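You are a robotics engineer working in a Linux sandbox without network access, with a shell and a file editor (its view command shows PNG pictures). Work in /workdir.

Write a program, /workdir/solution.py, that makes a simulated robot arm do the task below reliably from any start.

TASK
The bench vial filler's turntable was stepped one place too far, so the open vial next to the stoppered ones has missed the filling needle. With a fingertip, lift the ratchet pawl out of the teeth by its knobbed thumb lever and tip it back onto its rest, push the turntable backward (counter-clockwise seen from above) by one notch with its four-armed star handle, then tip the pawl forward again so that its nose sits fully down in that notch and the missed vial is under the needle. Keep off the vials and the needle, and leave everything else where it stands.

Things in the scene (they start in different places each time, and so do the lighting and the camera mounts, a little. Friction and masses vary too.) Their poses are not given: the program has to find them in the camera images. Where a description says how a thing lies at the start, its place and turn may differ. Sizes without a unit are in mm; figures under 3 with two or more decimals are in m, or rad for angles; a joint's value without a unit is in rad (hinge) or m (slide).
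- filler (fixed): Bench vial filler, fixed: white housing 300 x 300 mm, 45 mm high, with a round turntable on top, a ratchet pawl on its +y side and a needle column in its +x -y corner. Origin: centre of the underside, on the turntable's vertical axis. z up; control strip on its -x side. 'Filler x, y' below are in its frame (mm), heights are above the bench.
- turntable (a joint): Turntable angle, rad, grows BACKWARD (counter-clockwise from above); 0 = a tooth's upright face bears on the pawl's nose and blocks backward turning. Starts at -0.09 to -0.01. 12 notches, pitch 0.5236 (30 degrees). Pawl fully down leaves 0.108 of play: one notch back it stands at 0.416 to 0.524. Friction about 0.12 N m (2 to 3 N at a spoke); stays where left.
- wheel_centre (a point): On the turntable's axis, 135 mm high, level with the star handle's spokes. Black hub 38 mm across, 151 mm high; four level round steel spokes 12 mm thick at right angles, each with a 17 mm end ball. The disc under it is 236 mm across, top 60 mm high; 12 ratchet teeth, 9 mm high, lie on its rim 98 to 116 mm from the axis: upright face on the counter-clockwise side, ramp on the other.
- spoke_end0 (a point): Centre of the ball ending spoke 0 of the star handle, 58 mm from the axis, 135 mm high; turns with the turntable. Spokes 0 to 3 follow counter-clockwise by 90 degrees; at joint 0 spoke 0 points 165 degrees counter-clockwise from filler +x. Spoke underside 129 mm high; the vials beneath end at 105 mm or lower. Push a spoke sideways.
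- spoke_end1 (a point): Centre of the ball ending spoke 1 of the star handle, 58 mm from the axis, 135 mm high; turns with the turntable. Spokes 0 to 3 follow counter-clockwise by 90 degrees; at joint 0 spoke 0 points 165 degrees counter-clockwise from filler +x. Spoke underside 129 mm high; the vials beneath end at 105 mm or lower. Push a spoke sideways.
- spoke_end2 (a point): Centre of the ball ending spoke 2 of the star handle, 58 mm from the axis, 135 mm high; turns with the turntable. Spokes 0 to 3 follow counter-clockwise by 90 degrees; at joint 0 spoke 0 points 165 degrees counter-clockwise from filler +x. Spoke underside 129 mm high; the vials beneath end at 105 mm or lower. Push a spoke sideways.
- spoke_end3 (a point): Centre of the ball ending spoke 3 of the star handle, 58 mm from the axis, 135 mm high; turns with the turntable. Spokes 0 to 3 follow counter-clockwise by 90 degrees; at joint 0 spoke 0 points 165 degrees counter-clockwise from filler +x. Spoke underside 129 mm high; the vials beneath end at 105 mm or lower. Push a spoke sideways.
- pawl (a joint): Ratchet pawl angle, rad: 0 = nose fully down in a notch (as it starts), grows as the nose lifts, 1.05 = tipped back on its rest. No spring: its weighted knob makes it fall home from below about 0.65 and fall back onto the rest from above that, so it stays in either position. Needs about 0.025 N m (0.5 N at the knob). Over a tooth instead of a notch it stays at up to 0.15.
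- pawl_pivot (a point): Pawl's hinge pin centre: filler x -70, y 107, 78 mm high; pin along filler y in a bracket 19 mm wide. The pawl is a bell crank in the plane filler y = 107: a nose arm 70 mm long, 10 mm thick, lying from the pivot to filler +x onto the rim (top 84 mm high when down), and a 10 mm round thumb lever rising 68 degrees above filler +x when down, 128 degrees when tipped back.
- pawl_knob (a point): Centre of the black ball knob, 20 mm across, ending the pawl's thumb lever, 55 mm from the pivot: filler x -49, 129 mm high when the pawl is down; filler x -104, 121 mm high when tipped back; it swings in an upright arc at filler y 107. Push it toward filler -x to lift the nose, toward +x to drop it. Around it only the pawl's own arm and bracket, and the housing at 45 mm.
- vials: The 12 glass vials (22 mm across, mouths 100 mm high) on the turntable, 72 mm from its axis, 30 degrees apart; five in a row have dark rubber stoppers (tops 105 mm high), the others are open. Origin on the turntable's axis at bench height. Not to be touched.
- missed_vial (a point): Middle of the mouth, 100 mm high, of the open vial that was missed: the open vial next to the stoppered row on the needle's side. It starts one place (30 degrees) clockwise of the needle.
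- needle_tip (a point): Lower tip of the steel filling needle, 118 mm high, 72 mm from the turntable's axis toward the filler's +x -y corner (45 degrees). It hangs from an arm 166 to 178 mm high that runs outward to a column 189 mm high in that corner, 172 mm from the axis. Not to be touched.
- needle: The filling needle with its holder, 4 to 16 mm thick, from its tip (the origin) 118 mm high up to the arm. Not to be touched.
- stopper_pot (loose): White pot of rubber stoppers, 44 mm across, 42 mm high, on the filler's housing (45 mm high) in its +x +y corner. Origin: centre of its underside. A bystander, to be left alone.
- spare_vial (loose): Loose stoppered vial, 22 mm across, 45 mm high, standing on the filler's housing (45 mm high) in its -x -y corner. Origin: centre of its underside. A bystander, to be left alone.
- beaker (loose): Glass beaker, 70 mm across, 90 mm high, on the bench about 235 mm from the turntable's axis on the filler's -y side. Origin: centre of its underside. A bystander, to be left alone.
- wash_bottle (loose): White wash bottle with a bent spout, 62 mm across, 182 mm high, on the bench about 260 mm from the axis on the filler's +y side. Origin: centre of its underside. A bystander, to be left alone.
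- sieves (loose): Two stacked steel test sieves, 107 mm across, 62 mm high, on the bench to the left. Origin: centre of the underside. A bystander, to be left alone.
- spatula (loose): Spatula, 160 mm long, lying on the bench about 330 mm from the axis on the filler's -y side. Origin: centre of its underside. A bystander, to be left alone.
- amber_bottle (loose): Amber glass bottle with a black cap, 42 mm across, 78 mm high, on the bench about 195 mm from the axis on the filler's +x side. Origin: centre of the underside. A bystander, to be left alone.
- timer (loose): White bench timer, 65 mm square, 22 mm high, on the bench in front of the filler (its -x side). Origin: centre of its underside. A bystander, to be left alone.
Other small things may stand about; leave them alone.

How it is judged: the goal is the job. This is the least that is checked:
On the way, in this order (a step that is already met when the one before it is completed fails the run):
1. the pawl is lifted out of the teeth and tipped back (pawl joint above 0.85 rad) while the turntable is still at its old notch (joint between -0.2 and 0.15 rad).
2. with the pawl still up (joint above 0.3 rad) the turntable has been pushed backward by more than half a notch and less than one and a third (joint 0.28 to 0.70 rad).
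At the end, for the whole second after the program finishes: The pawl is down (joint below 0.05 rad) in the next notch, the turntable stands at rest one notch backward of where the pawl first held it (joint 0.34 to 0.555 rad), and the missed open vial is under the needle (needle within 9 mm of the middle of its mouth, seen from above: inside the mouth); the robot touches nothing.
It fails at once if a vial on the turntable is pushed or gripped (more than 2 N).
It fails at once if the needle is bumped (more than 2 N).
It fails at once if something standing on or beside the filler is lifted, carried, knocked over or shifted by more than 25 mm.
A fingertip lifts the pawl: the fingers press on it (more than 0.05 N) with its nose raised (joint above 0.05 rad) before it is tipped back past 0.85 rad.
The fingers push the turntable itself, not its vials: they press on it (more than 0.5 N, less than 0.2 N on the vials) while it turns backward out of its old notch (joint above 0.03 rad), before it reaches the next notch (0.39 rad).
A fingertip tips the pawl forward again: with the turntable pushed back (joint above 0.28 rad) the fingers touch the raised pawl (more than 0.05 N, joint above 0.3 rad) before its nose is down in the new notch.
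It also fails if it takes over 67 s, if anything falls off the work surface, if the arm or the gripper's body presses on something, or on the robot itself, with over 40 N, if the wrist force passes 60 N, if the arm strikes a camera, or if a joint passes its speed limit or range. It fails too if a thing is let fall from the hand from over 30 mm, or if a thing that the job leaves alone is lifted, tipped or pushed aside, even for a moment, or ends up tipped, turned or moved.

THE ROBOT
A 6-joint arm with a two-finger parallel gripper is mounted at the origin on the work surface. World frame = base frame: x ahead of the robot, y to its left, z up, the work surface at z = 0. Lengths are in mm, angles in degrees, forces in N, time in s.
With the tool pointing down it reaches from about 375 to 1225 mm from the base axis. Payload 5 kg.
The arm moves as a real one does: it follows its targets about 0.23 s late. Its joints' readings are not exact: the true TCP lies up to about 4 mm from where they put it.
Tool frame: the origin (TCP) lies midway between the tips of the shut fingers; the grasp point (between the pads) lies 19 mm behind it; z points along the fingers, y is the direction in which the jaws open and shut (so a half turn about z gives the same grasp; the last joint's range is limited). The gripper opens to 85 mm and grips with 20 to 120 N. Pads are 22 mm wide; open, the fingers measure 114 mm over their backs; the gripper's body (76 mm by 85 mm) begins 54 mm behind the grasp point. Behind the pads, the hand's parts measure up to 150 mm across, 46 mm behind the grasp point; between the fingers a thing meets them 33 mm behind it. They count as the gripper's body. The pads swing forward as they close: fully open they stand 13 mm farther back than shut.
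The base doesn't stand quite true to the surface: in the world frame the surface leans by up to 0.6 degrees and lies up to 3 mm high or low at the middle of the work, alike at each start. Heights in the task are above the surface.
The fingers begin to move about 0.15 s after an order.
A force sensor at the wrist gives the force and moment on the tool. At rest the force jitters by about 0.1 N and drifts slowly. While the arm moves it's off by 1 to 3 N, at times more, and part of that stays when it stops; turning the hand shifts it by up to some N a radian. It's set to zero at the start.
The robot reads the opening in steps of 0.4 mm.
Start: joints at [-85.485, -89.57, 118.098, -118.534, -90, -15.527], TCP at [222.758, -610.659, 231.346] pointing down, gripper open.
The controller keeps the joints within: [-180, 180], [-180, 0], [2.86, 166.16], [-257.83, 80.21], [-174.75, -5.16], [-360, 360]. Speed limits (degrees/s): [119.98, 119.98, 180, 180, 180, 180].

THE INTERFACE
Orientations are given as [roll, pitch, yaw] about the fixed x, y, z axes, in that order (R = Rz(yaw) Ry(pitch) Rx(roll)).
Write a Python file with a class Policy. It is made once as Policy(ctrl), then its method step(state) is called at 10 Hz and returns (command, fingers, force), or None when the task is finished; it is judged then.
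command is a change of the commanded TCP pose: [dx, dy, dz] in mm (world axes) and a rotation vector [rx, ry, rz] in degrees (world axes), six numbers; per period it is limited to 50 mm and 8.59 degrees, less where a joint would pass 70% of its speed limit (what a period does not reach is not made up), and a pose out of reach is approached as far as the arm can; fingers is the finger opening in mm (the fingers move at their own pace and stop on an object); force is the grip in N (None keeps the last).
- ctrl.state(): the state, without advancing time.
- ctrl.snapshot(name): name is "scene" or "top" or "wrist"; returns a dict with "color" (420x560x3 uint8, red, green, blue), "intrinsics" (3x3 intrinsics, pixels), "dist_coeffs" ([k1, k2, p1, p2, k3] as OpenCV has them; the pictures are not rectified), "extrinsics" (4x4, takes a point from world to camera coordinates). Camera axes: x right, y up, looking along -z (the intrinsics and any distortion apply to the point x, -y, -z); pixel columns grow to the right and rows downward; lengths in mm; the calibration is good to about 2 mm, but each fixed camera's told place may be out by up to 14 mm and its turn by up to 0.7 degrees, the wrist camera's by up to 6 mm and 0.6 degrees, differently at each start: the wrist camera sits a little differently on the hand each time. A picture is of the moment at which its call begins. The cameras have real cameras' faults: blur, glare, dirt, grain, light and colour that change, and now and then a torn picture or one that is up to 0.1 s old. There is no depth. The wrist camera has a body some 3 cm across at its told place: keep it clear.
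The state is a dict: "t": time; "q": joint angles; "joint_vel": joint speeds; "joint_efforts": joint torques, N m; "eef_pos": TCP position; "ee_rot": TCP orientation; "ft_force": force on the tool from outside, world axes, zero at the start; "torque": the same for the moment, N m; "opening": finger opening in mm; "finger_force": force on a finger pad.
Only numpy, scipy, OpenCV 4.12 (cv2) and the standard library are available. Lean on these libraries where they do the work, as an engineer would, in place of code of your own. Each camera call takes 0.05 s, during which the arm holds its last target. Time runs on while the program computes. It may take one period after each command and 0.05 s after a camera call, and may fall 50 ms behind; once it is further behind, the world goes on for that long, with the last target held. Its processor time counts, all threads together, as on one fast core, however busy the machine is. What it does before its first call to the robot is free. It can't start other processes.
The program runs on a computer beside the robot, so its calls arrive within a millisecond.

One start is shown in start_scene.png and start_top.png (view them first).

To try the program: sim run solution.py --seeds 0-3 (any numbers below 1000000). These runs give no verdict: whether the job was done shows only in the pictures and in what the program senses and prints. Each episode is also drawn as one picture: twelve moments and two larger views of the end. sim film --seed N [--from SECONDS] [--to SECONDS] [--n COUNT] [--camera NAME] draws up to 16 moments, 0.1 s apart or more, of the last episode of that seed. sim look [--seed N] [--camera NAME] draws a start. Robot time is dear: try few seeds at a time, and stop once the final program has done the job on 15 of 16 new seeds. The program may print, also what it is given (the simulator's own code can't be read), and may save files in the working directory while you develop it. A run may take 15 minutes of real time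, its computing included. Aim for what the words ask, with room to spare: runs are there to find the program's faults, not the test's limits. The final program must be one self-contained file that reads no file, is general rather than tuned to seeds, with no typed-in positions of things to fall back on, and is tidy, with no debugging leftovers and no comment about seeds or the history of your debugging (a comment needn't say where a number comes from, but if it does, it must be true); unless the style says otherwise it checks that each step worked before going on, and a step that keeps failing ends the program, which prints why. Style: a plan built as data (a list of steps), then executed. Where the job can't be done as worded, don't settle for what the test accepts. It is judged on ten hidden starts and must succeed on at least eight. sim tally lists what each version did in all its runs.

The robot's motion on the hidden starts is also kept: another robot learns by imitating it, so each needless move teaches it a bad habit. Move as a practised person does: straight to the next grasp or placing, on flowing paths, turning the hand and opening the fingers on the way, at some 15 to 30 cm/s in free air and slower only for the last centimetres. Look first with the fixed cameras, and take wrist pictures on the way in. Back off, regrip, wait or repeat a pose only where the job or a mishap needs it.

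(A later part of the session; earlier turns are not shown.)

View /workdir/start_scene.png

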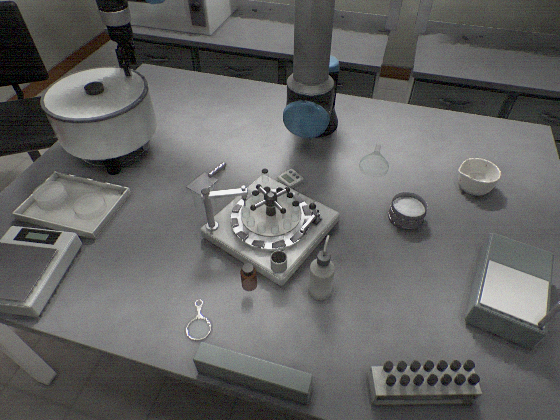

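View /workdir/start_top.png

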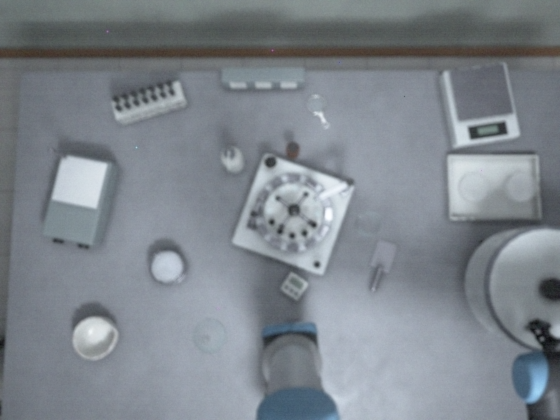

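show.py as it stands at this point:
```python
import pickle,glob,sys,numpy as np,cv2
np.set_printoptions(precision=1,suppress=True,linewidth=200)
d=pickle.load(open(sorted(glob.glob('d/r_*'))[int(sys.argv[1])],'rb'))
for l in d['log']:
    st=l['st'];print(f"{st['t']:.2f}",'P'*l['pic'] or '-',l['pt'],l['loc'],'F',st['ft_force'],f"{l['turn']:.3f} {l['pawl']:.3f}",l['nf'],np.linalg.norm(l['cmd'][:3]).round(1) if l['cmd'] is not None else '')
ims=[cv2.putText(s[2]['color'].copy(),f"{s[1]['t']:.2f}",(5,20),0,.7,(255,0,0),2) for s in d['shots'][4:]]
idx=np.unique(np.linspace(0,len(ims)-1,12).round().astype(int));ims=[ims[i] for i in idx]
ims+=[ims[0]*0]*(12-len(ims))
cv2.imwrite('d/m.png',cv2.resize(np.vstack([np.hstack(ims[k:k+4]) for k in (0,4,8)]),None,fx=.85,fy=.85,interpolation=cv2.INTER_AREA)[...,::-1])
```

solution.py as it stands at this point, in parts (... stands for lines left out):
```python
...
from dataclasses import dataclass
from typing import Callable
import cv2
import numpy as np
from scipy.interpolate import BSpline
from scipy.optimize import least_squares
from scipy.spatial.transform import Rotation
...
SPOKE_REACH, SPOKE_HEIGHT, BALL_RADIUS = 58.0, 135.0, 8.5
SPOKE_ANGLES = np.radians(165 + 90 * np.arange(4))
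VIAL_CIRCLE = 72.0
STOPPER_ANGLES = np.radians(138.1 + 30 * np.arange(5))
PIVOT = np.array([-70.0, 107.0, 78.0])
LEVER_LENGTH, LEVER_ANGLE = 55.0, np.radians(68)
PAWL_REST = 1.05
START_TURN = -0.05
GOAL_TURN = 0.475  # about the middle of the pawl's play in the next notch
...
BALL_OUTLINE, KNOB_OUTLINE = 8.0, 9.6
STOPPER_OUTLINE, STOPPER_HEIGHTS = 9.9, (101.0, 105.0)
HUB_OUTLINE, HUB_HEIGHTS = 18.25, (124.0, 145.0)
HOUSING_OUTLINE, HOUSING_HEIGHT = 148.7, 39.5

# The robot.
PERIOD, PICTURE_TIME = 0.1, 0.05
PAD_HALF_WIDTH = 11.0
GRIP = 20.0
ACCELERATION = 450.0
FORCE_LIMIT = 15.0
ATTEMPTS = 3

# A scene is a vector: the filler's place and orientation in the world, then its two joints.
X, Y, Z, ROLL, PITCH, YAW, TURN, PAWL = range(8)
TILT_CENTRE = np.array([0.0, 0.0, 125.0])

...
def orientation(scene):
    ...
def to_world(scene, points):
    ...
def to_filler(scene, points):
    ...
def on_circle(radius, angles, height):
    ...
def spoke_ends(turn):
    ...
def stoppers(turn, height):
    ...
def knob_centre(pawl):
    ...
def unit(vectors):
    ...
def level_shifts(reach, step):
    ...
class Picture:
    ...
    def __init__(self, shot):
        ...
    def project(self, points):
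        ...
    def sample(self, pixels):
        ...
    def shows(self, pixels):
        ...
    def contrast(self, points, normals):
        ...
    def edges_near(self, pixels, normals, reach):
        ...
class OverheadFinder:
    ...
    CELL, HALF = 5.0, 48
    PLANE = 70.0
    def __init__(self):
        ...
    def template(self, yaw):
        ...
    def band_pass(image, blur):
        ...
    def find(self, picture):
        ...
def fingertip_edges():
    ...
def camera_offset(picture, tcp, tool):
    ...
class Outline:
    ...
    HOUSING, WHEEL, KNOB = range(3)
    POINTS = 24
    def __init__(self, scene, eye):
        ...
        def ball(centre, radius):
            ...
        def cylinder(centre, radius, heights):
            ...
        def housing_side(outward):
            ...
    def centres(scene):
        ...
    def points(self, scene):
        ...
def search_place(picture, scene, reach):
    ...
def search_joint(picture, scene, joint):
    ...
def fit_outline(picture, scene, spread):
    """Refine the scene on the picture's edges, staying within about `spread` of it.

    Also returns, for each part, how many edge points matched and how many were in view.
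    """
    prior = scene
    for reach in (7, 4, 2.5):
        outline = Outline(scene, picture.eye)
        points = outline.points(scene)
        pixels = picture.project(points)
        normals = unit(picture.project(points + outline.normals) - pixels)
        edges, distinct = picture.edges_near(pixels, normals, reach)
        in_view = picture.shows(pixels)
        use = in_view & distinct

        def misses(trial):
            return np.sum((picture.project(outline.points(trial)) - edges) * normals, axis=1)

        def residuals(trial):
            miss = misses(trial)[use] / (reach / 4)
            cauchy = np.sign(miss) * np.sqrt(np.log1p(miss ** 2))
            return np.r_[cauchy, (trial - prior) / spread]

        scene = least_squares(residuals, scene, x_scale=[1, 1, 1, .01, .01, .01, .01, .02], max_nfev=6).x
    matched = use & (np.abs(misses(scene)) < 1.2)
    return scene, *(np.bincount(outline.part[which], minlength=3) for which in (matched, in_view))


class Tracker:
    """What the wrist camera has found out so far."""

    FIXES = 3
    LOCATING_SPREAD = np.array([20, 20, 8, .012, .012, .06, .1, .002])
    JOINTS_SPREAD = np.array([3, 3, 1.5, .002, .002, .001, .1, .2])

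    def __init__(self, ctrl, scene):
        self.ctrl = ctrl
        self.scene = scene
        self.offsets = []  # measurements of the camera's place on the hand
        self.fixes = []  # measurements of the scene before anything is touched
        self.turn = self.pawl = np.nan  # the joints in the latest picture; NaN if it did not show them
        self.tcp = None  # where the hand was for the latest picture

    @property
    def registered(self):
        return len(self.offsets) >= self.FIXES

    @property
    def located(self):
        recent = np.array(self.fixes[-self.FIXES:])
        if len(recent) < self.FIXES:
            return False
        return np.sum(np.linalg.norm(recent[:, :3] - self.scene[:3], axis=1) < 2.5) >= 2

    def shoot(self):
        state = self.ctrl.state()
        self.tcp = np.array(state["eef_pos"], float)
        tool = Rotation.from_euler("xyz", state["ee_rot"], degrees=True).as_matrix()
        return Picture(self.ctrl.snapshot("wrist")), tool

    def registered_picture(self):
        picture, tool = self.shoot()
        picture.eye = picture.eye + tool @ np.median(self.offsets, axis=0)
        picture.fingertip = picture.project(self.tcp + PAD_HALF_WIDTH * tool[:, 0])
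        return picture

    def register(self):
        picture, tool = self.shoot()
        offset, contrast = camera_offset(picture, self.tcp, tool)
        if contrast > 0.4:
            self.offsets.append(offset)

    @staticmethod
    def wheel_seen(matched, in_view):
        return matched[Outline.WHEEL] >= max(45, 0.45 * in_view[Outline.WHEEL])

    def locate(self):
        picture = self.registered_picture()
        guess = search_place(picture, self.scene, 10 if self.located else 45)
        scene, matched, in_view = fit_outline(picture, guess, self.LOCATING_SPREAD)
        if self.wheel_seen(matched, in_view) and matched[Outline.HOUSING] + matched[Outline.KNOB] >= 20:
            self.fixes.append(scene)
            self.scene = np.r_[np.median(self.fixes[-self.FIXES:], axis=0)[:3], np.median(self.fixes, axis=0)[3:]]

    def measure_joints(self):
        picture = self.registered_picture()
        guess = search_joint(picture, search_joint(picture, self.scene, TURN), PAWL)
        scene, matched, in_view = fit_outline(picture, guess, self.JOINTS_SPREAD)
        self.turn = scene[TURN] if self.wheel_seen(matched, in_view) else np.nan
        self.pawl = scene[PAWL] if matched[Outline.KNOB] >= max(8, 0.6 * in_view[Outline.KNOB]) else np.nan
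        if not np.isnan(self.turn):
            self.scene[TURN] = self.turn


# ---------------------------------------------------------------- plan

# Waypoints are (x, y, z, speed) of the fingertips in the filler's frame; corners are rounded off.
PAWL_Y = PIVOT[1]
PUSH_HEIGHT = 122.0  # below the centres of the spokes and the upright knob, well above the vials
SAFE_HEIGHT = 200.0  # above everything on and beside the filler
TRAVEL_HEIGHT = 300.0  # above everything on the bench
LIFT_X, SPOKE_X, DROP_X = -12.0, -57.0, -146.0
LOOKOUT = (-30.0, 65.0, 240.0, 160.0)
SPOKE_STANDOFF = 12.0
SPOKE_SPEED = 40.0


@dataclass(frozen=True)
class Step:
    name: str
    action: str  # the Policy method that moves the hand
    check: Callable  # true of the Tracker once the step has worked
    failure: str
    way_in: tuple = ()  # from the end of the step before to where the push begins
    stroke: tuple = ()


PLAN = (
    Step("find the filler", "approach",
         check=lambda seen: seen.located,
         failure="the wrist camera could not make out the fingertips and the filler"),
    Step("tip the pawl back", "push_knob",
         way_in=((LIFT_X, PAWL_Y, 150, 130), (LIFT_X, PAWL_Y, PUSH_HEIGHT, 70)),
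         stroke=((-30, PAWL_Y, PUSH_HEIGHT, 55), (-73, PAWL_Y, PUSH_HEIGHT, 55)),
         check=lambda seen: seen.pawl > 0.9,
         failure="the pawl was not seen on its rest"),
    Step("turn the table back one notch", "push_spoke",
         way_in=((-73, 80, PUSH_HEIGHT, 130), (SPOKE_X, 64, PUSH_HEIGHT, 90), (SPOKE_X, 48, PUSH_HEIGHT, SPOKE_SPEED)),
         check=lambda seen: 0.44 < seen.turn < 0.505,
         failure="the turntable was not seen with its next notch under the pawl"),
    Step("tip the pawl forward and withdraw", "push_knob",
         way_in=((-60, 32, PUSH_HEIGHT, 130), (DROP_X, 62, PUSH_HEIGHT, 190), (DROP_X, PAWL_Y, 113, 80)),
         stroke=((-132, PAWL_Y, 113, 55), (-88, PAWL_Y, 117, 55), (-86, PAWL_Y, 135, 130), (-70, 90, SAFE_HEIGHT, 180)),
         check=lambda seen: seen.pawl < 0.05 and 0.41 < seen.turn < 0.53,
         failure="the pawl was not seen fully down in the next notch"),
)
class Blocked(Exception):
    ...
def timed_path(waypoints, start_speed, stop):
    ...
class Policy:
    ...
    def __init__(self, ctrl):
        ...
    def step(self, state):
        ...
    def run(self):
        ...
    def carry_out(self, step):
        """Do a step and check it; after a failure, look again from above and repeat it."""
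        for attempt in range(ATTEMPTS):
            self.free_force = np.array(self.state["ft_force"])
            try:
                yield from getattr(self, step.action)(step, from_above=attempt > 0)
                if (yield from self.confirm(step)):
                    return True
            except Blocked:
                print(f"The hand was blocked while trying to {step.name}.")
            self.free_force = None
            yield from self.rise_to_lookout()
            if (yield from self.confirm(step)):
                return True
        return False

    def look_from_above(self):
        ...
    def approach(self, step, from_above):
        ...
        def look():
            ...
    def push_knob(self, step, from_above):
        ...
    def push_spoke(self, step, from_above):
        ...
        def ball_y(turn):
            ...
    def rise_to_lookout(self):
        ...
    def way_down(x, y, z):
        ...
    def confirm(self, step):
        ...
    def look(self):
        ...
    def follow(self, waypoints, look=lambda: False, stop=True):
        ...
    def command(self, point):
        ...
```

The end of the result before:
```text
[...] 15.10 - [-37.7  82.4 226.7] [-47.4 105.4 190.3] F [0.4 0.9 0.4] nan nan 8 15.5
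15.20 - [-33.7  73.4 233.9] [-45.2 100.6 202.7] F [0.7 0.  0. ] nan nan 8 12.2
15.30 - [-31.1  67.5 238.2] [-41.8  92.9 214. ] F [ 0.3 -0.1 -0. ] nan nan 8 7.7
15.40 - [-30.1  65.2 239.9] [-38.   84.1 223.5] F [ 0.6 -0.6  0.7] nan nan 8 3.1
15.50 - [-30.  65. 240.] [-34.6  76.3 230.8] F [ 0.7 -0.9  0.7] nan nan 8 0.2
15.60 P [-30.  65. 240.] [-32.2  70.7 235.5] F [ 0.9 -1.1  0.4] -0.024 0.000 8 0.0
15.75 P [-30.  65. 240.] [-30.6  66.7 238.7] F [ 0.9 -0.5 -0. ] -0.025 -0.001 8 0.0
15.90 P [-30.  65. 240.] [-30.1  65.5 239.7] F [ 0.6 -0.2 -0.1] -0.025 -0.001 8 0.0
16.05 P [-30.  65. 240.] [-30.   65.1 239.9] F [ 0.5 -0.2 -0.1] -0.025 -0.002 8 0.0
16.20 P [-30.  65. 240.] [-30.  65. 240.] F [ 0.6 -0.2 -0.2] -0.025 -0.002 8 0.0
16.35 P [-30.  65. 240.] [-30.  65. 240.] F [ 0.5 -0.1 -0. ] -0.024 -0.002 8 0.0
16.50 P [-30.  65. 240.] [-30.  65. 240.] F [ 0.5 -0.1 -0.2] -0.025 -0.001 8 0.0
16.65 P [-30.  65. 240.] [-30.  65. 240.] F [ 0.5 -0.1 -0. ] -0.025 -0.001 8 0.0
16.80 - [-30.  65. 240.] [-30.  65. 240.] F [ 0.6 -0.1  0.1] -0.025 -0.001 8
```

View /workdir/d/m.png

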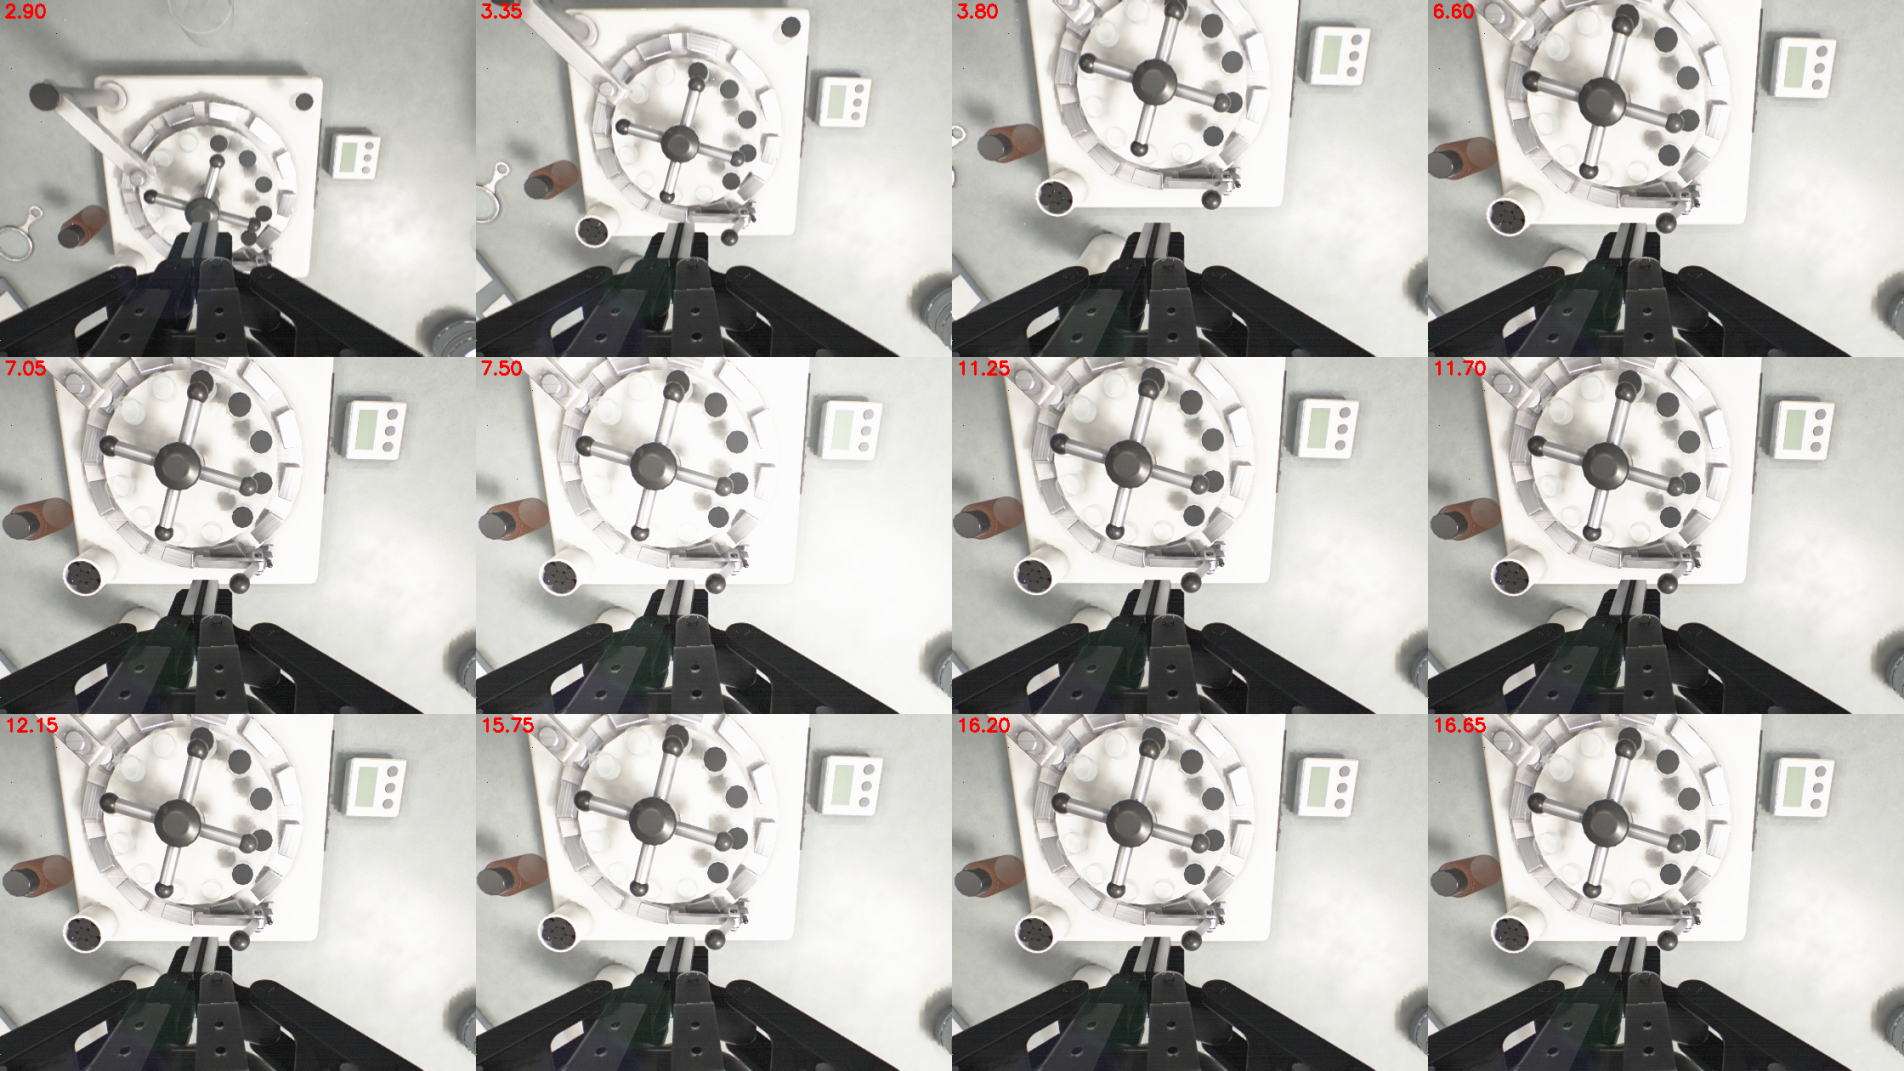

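```bash
cd /workdir; python3 - <<'E'
s=open('solution.py').read()
def rep(a,b):
    global s
    assert s.count(a)==1,a
    s=s.replace(a,b)
rep("""         way_in=((LIFT_X, PAWL_Y, 150, 130), (LIFT_X, PAWL_Y, PUSH_HEIGHT, 70)),
         stroke=((-30, PAWL_Y, PUSH_HEIGHT, 55), (-73, PAWL_Y, PUSH_HEIGHT, 55)),""",
"""         way_in=((LIFT_X, PAWL_Y, 130, 140), (LIFT_X, PAWL_Y, 104, 60)),
         stroke=((-22, PAWL_Y, 109, 50), (-46, PAWL_Y, 118, 60), (-74, PAWL_Y, 121, 60)),""")
rep("LIFT_X, SPOKE_X, DROP_X = -12.0, -57.0, -146.0","LIFT_X, SPOKE_X, DROP_X = -10.0, -57.0, -146.0")
rep("""(DROP_X, 62, PUSH_HEIGHT, 190), (DROP_X, PAWL_Y, 113, 80)),
         stroke=((-132, PAWL_Y, 113, 55), (-88, PAWL_Y, 117, 55), (-86, PAWL_Y, 135, 130), (-70, 90, SAFE_HEIGHT, 180)),""",
"""(-100, 48, PUSH_HEIGHT, 190), (DROP_X, 78, 105, 150),
                 (DROP_X, PAWL_Y, 93, 70)),
         stroke=((-134, PAWL_Y, 100, 50), (-112, PAWL_Y, 116, 60), (-88, PAWL_Y, 120, 70),
                 (-84, PAWL_Y, 140, 140), (-70, 90, SAFE_HEIGHT, 180)),""")
rep("PUSH_HEIGHT = 122.0  # below the centres of the spokes and the upright knob, well above the vials","PUSH_HEIGHT = 121.0  # below the spokes, well above the vials")
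rep("""PLAN = (
""","""# The knob strokes start deep and climb along the knob's arc: a level push, or one with the bevelled
# end of the finger, wedges the lever against its pivot.
PLAN = (
""")
rep("FORCE_LIMIT = 15.0","FORCE_LIMIT = 10.0")
rep("""                print(f"The hand was blocked while trying to {step.name}.")
            self.free_force = None
""","""                print(f"The hand was blocked while trying to {step.name}.")
                reached = to_filler(self.frame, self.state["eef_pos"])
                self.point = reached + 0.5 * (reached - self.point)
            self.free_force = None
""")
open('solution.py','w').write(s)
E
cat solution.py devtail.py > dev.py; sim run dev.py --seeds 0; python3 show.py -1 | tail -n +33
```

View /workdir/d/m.png

```text
seed 0: ran (18.85 s, 0.1 s of it while the program computed)
  peaks (forces smoothed over 0.04 s; joint_speed as a share of its limit): {'wrist_N': 12.15, 'joint_speed': 0.32}
  printed:
    The hand was blocked while trying to tip the pawl forward and withdraw.
    Done: turntable at 0.474 rad, pawl at 0.008 rad.
    offset [ 7.2 -2.4  0. ] scene [ 5.9059e+02 -2.5936e+01  3.1470e+00  1.1000e-02 -2.0000e-03 -4.6100e-01
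      4.7400e-01  0.0000e+00] fixes 8
seed 0 drawn, picture: /workdir/pics/film_7_0.png
1 run
3.65 P [-10.3 102.6 225.2] [-11.1  71.5 267.1] F [ 0.2 -0.3  0.1] nan nan 6 19.9
3.80 P [-10.1 106.2 205.9] [-10.1  86.6 253. ] F [ 0.8 -0.4  0.7] nan nan 7 19.7
3.95 P [-10. 107. 190.] [ -9.4  97.1 236.1] F [0.6 0.2 0.1] nan nan 8 16.0
4.10 - [-10.  107.  176.1] [ -9.2 103.2 217.6] F [ 0.8 -0.5  0.1] nan nan 8 13.9
4.20 - [-10.  107.  162.3] [ -9.1 105.4 205.3] F [ 1.  -0.6  0.7] nan nan 8 13.9
4.30 - [-10.  107.  148.7] [ -9.2 106.4 191.9] F [ 0.8 -0.5  0.4] nan nan 8 13.6
4.40 - [-10.  107.  135.7] [ -9.3 106.9 178.2] F [ 0.  -0.   0.1] nan nan 8 13.0
4.50 - [-10.  107.  123.7] [ -9.5 107.  164.5] F [ 0.7 -0.3 -0.2] nan nan 8 12.1
4.60 - [-10.1 107.  113.4] [ -9.5 107.1 151.1] F [ 0.9 -0.  -0.1] nan nan 8 10.3
4.70 - [-12.6 107.  106.6] [ -9.6 107.1 138.3] F [ 0.4 -0.8  0.1] nan nan 8 7.3
4.80 - [-18.  107.  107.3] [ -9.8 107.1 126.6] F [ 0.5 -0.6 -0.6] nan nan 8 5.4
4.90 - [-22.9 107.  109.3] [-11. 107. 117.] F [ 1.1 -0.7 -0.5] nan nan 8 5.3
5.00 - [-27.8 107.  111.2] [-13.9 106.9 111.5] F [ 0.9 -0.6 -0.5] nan nan 8 5.3
5.10 - [-32.8 107.  113.1] [-17.9 107.  109.7] F [ 0.3 -0.4 -0.7] nan nan 8 5.4
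5.20 - [-38.1 107.  114.9] [-22.4 107.  110.1] F [ 0.7 -0.8 -0.5] nan nan 8 5.6
5.30 - [-43.6 107.  116.3] [-27.2 107.  111.3] F [ 1.1 -0.6 -0.1] nan nan 8 5.7
5.40 - [-49.3 107.  117.5] [-32.  107.  113.1] F [ 1.3 -0.5  0.5] nan nan 8 5.8
5.50 - [-55.1 107.  118.5] [-37.2 107.  114.7] F [ 1.  -1.   0.5] nan nan 8 5.9
5.60 - [-61.  107.  119.4] [-42.8 107.  116. ] F [ 0.9 -0.6  0.6] nan nan 8 6.0
5.70 - [-66.9 107.  120.2] [-48.4 107.  117.3] F [ 0.9 -0.8  0.3] nan nan 8 6.0
5.80 - [-72.4 107.  120.8] [-54.2 107.  118.3] F [ 1.  -0.5 -0.2] nan nan 8 5.5
5.90 - [-74. 107. 121.] [-60.1 107.  119.2] F [ 0.8 -1.   0.2] nan nan 8 1.6
6.00 P [-74. 107. 121.] [-65.7 107.  120. ] F [0.9 0.1 0.3] -0.027 0.713 8 0.0
6.15 P [-74. 107. 121.] [-71.2 107.  120.7] F [ 0.4 -0.2  0. ] -0.025 0.872 8 0.0
6.30 P [-73.9 104.8 121. ] [-73.2 107.  120.9] F [ 0.5 -0.5 -0. ] -0.025 1.046 8 2.3
6.45 - [-73.4  98.  121. ] [-73.8 106.9 121. ] F [ 0.7 -0.2 -0.1] -0.025 1.046 8 6.7
6.55 - [-71.8  87.  121. ] [-73.8 106.  121. ] F [ 0.6 -0.2 -0.1] -0.025 1.046 8 11.2
6.65 - [-67.7  75.5 121. ] [-73.6 102.7 121. ] F [ 1.   0.2 -0.2] -0.025 1.046 8 12.2
6.75 - [-61.2  67.  121. ] [-72.8  96.1 121. ] F [0.6 0.1 0.2] -0.025 1.046 8 10.7
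6.85 - [-58.2  59.1 121. ] [-70.6  87.1 121. ] F [ 0.9 -0.2  0.5] -0.025 1.046 8 8.5
6.95 - [-57.2  52.8 121. ] [-66.7  77.8 121. ] F [ 0.3 -0.3  0.3] -0.025 1.046 8 6.4
7.05 - [-57.   48.1 121. ] [-62.6  69.1 121. ] F [ 0.7 -0.8  0.4] -0.025 1.046 8 4.7
7.15 P [-57.   42.1 121. ] [-59.8  61.3 121. ] F [ 0.9 -0.2  0.5] -0.023 nan 8 6.0
7.30 P [-57.   36.1 121. ] [-57.8  52.6 121. ] F [ 0.7 -0.4 -0.2] -0.024 nan 8 6.0
7.45 P [-57.   30.1 121. ] [-57.2  46.  121. ] F [ 0.6  0.  -0. ] -0.025 nan 8 6.0
7.60 P [-57.   24.1 121. ] [-57.   39.8 121. ] F [ 0.7 -0.  -0.2] -0.026 nan 8 6.0
7.75 P [-57.   18.1 121. ] [-57.2  33.9 120.9] F [-0.9  3.5  0.4] 0.014 nan 8 6.0
7.90 P [-57.   12.1 121. ] [-57.3  27.9 120.8] F [-1.1  5.6  0.3] 0.120 nan 8 6.0
8.05 P [-57.    8.4 121. ] [-57.3  21.9 120.8] F [-0.8  4.8 -0.2] 0.224 nan 8 3.7
8.20 P [-57.    7.6 121. ] [-57.2  15.9 120.9] F [-0.9  3.5  0.2] 0.327 nan 8 0.7
8.35 P [-57.    7.5 121. ] [-57.2  11.2 120.9] F [-0.8  2.1  0.5] 0.409 nan 8 0.1
8.50 P [-57.    7.5 121. ] [-57.2   8.9 120.9] F [ 0.1  2.2 -0. ] 0.452 nan 8 0.0
8.65 P [-57.3   9.7 121. ] [-57.1   7.9 120.9] F [ 0.4  1.8 -0.4] nan nan 8 2.3
8.80 - [-58.8  16.3 121. ] [-57.2   7.8 120.9] F [ 0.4  1.5 -0.3] nan nan 8 6.7
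8.90 - [-63.3  26.5 121. ] [-57.2   8.5 121. ] F [ 0.5 -0.8 -0.2] nan nan 8 11.2
9.00 - [-73.3  36.5 121. ] [-57.8  11.7 121. ] F [ 0.4 -1.3  0.3] nan nan 8 14.1
9.10 - [-87.8  43.3 120.7] [-60.1  17.9 121. ] F [ 0.6 -1.1 -0. ] nan nan 8 16.0
9.20 - [-103.3   51.1  118.5] [-65.5  26.1 121.1] F [ 1.3 -1.2 -0.2] nan nan 8 17.5
9.30 - [-118.1   59.9  114.6] [-74.9  34.4 120.9] F [ 1.  -0.9 -0.2] nan nan 8 17.7
9.40 - [-131.3   69.   109.9] [-87.4  42.4 120. ] F [ 0.2 -0.7  0.9] nan nan 8 16.8
9.50 - [-141.3   79.3  104.8] [-101.2   50.7  117.8] F [ 0.2 -0.4  0.4] nan nan 8 15.2
9.60 - [-145.9   90.3   99.9] [-115.    59.3  114.4] F [ 1.2 -1.   1.1] nan nan 8 12.8
9.70 - [-145.5   99.8   96.3] [-127.2   68.6  110.1] F [ 0.4 -0.2  0. ] nan nan 8 10.2
9.80 - [-142.2  106.4   95.5] [-136.4   78.5  105.5] F [-0.   0.   0.1] nan nan 8 7.4
9.90 - [-137.1  107.    98.3] [-141.3   88.2  101.2] F [-0.4  0.3 -0.4] nan nan 8 5.9
10.00 - [-132.5  107.   101.3] [-142.4   96.7   98.3] F [ 0.3  0.7 -0.7] nan nan 8 5.5
10.10 - [-128.1  107.   104.3] [-140.6  102.1   97.8] F [ 0.7  0.1 -0.1] nan nan 8 5.3
10.20 - [-123.8  107.   107.4] [-137.1  104.9   99.1] F [ 0.4  0.1 -0.4] nan nan 8 5.4
10.30 - [-119.2  107.   110.6] [-133.   106.1  101.3] F [ 0.6 -0.5  0.1] nan nan 8 5.6
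10.40 - [-114.1  107.   113.4] [-128.8  106.6  104.1] F [0.3 0.  0. ] nan nan 8 5.8
10.50 - [-129.6  106.8  106.1] [-124.5  106.8  107. ] F [-6.8  1.2  8.2] nan nan 8 17.2
10.60 - [-129.6  106.8  112.8] [-120.2  107.   109.8] F [ 1.4 -0.9  1.2] nan nan 8 6.7
10.70 - [-129.6  106.8  123.8] [-122.1  107.   109.5] F [ 1.1 -0.6  0.1] nan nan 8 11.0
10.80 - [-129.6  106.8  135.9] [-126.1  106.8  110.3] F [-0.2 -0.6 -0.8] nan nan 8 12.1
10.90 - [-129.6  106.8  148. ] [-128.1  106.7  115.5] F [ 0.8 -0.5 -0.7] nan nan 8 12.2
11.00 - [-129.6  106.8  160.4] [-128.9  106.8  124.3] F [ 0.7 -0.4 -0.8] nan nan 8 12.3
11.10 - [-129.6  106.8  172.9] [-129.2  106.8  134.9] F [ 0.6 -1.  -0.5] nan nan 8 12.5
11.20 - [-129.6  106.8  185.9] [-129.3  106.8  146.5] F [-0.   0.2 -0.6] nan nan 8 12.9
11.30 - [-127.9  106.1  199.2] [-129.3  106.9  158.6] F [ 0.2 -0.8  0.1] nan nan 8 13.4
11.40 - [-116.8  101.4  207.7] [-129.3  106.9  171.1] F [ 0.6 -0.6 -0.5] nan nan 8 14.8
11.50 - [-103.9   96.   214.1] [-128.4  106.5  183.8] F [ 0.1  0.1 -1. ] nan nan 8 15.4
11.60 - [-90.5  90.3 219.7] [-123.8  104.6  195.2] F [-0.2  0.2  0.3] nan nan 8 15.6
11.70 - [-76.7  84.6 224.8] [-115.3  101.1  204.4] F [-0.  -0.4  0.5] nan nan 8 15.8
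11.80 - [-62.7  78.7 229.7] [-104.2   96.5  211.8] F [ 0.2 -0.1  0.3] nan nan 8 15.9
11.90 - [-49.   73.  234.1] [-91.6  91.2 218.1] F [ 0.9 -0.5 -0. ] nan nan 8 15.5
12.00 - [-38.7  68.7 237.3] [-78.4  85.7 223.5] F [ 0.7 -0.7 -0.4] nan nan 8 11.7
12.10 - [-32.4  66.  239.3] [-64.9  80.  228.5] F [ 0.7 -0.4 -0.3] nan nan 8 7.1
12.20 - [-30.1  65.1 240. ] [-52.5  74.8 232.8] F [ 0.9 -1.   0.7] nan nan 8 2.6
12.30 - [-30.  65. 240.] [-42.7  70.6 236. ] F [ 0.7 -0.5 -0.1] nan nan 8 0.1
12.40 P [-30.  65. 240.] [-36.2  67.8 238.1] F [ 0.4 -0.5 -0.2] 0.474 1.053 8 0.0
12.55 P [-30.  65. 240.] [-31.8  65.8 239.5] F [ 0.7 -0.2  0.2] 0.473 1.052 8 0.0
12.70 P [-30.  65. 240.] [-30.5  65.2 239.9] F [ 0.6 -0.3 -0.1] 0.473 1.053 8 0.0
12.85 P [-30.  65. 240.] [-30.1  65.1 240. ] F [ 0.5 -0.2 -0. ] 0.473 1.052 8 0.0
13.00 P [-30.  65. 240.] [-30.  65. 240.] F [ 0.7 -0.2 -0.1] 0.473 1.052 8 0.0
13.15 P [-30.  65. 240.] [-30.  65. 240.] F [ 0.7 -0.2 -0. ] 0.473 1.050 8 0.0
13.30 P [-30.  65. 240.] [-30.  65. 240.] F [ 0.6 -0.3 -0.2] 0.473 1.051 8 0.0
13.45 P [-30.  65. 240.] [-30.  65. 240.] F [ 0.5 -0.2  0. ] 0.473 1.050 8 0.0
13.60 - [-32.9  66.  239.2] [-30.  65. 240.] F [ 0.5 -0.2  0. ] nan nan 8 3.2
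13.70 - [-38.2  68.  237.8] [-30.1  65.1 240. ] F [ 0.8 -0.3  0. ] nan nan 8 5.9
13.80 - [-48.5  71.7 234.9] [-31.2  65.4 239.7] F [ 0.7 -0.8  0.3] nan nan 8 11.3
13.90 - [-62.2  76.7 230.7] [-34.1  66.5 238.9] F [ 0.6 -0.9  0.3] nan nan 8 15.2
14.00 - [-76.4  81.8 225.8] [-40.1  68.8 237.3] F [ 0.9 -0.5  0.7] nan nan 8 15.9
14.10 - [-90.3  86.8 220.3] [-49.6  72.2 234.4] F [ 0.7 -0.4  1. ] nan nan 8 15.8
14.20 - [-103.8   91.7  214.1] [-61.5  76.6 230.7] F [ 0.7 -0.3  0.2] nan nan 8 15.6
14.30 - [-116.6   96.4  206.9] [-74.6  81.5 226. ] F [ 0.7 -0.1  0.3] nan nan 8 15.4
14.40 - [-128.3  100.6  198.4] [-88.   86.3 220.6] F [ 1.  -1.1 -0. ] nan nan 8 15.1
14.50 - [-138.2  104.2  188.2] [-101.2   91.2  214.4] F [0.8 0.2 0.6] nan nan 8 14.6
14.60 - [-144.5  106.5  176. ] [-113.7   95.7  207.2] F [0.5 0.1 0.3] nan nan 8 13.9
14.70 - [-146.  107.  163.] [-125.1   99.8  198.6] F [ 0.4 -0.1  0. ] nan nan 8 13.1
14.80 - [-146.   107.   150.7] [-134.3  103.1  188.5] F [ 0.1 -0.   0.7] nan nan 8 12.3
14.90 - [-146.   107.   139.3] [-140.2  105.2  176.8] F [-0.2 -0.3 -0.1] nan nan 8 11.4
15.00 - [-146.   107.   128.7] [-143.3  106.3  164.8] F [ 0.1 -0.4 -0.2] nan nan 8 10.6
15.10 - [-146.  107.  119.] [-144.7  106.8  152.9] F [0.3 0.4 0.4] nan nan 8 9.7
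15.20 - [-146.   107.   110.2] [-145.3  107.   141.5] F [ 0.6 -0.5 -0. ] nan nan 8 8.8
15.30 - [-145.7  107.   102.5] [-145.5  107.1  131. ] F [ 0.3 -0.4 -0.3] nan nan 8 7.8
15.40 - [-143.5  107.    96.4] [-145.7  107.1  121.2] F [ 0.6 -0.5  0.3] nan nan 8 6.5
15.50 - [-138.4  107.    97.5] [-145.7  107.   112.4] F [ 0.6 -0.5  0.2] nan nan 8 5.2
15.60 - [-133.9  107.   100.3] [-144.8  107.   104.9] F [ 0.7 -0.6 -0.3] nan nan 8 5.3
15.70 - [-129.6  107.   103.3] [-142.4  107.   100.6] F [ 0.4 -0.1 -0.3] nan nan 8 5.3
15.80 - [-125.3  107.   106.4] [-138.7  107.    99.8] F [ 0.5 -0.  -0.4] nan nan 8 5.3
15.90 - [-120.8  107.   109.6] [-134.6  107.   101.1] F [ 0.6 -0.2 -0.3] nan nan 8 5.5
16.00 - [-115.9  107.   112.5] [-130.3  107.   103.4] F [ 0.4 -0.2  0.2] nan nan 8 5.7
16.10 - [-110.5  107.   115. ] [-125.9  107.   106.1] F [-3.5  1.8  4.7] nan nan 8 5.9
16.20 - [-104.7  107.   117. ] [-121.4  107.1  109.1] F [ 0.5 -0.7 -0.5] nan nan 8 6.2
16.30 - [-98.4 107.  118.3] [-116.4  107.   111.8] F [-0.1 -0.2  0.6] nan nan 8 6.4
16.40 - [-92.  107.  120.9] [-111.   107.   114.3] F [-0.3 -0.5  0.5] nan nan 8 6.9
16.50 - [-86.8 107.  127.2] [-105.2  107.   116.3] F [ 0.5 -0.1  0.1] nan nan 8 8.2
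16.60 - [-84.3 106.  137.9] [-99.2 107.  118.5] F [ 0.3 -0.5 -0.2] nan nan 8 11.0
16.70 - [-81.5 103.3 150.4] [-93.5 107.  122.2] F [ 0.4 -0.  -0.6] nan nan 8 13.1
16.80 - [-78.3  99.8 164.2] [-88.9 106.5 128.7] F [ 1.  -0.  -0.4] nan nan 8 14.6
16.90 - [-74.9  95.9 178.8] [-85.2 105.2 138.1] F [ 1.4 -0.1 -0.4] nan nan 8 15.4
17.00 - [-72.3  92.8 190. ] [-81.9 103.  149.7] F [ 0.6 -0.4 -0.3] nan nan 8 12.0
17.10 - [-70.7  90.8 197. ] [-78.5  99.9 162.7] F [ 1.1 -0.2  0.5] nan nan 8 7.4
17.20 - [-70.1  90.1 199.6] [-75.4  96.8 175.4] F [ 0.9 -0.8  0. ] nan nan 8 2.8
17.30 - [-70.  90. 200.] [-72.9  94.  185.9] F [ 0.1 -0.3  0.4] nan nan 8 0.4
17.40 P [-70.  90. 200.] [-71.4  92.1 193. ] F [ 0.3 -0.5  0.3] 0.474 0.008 8
```

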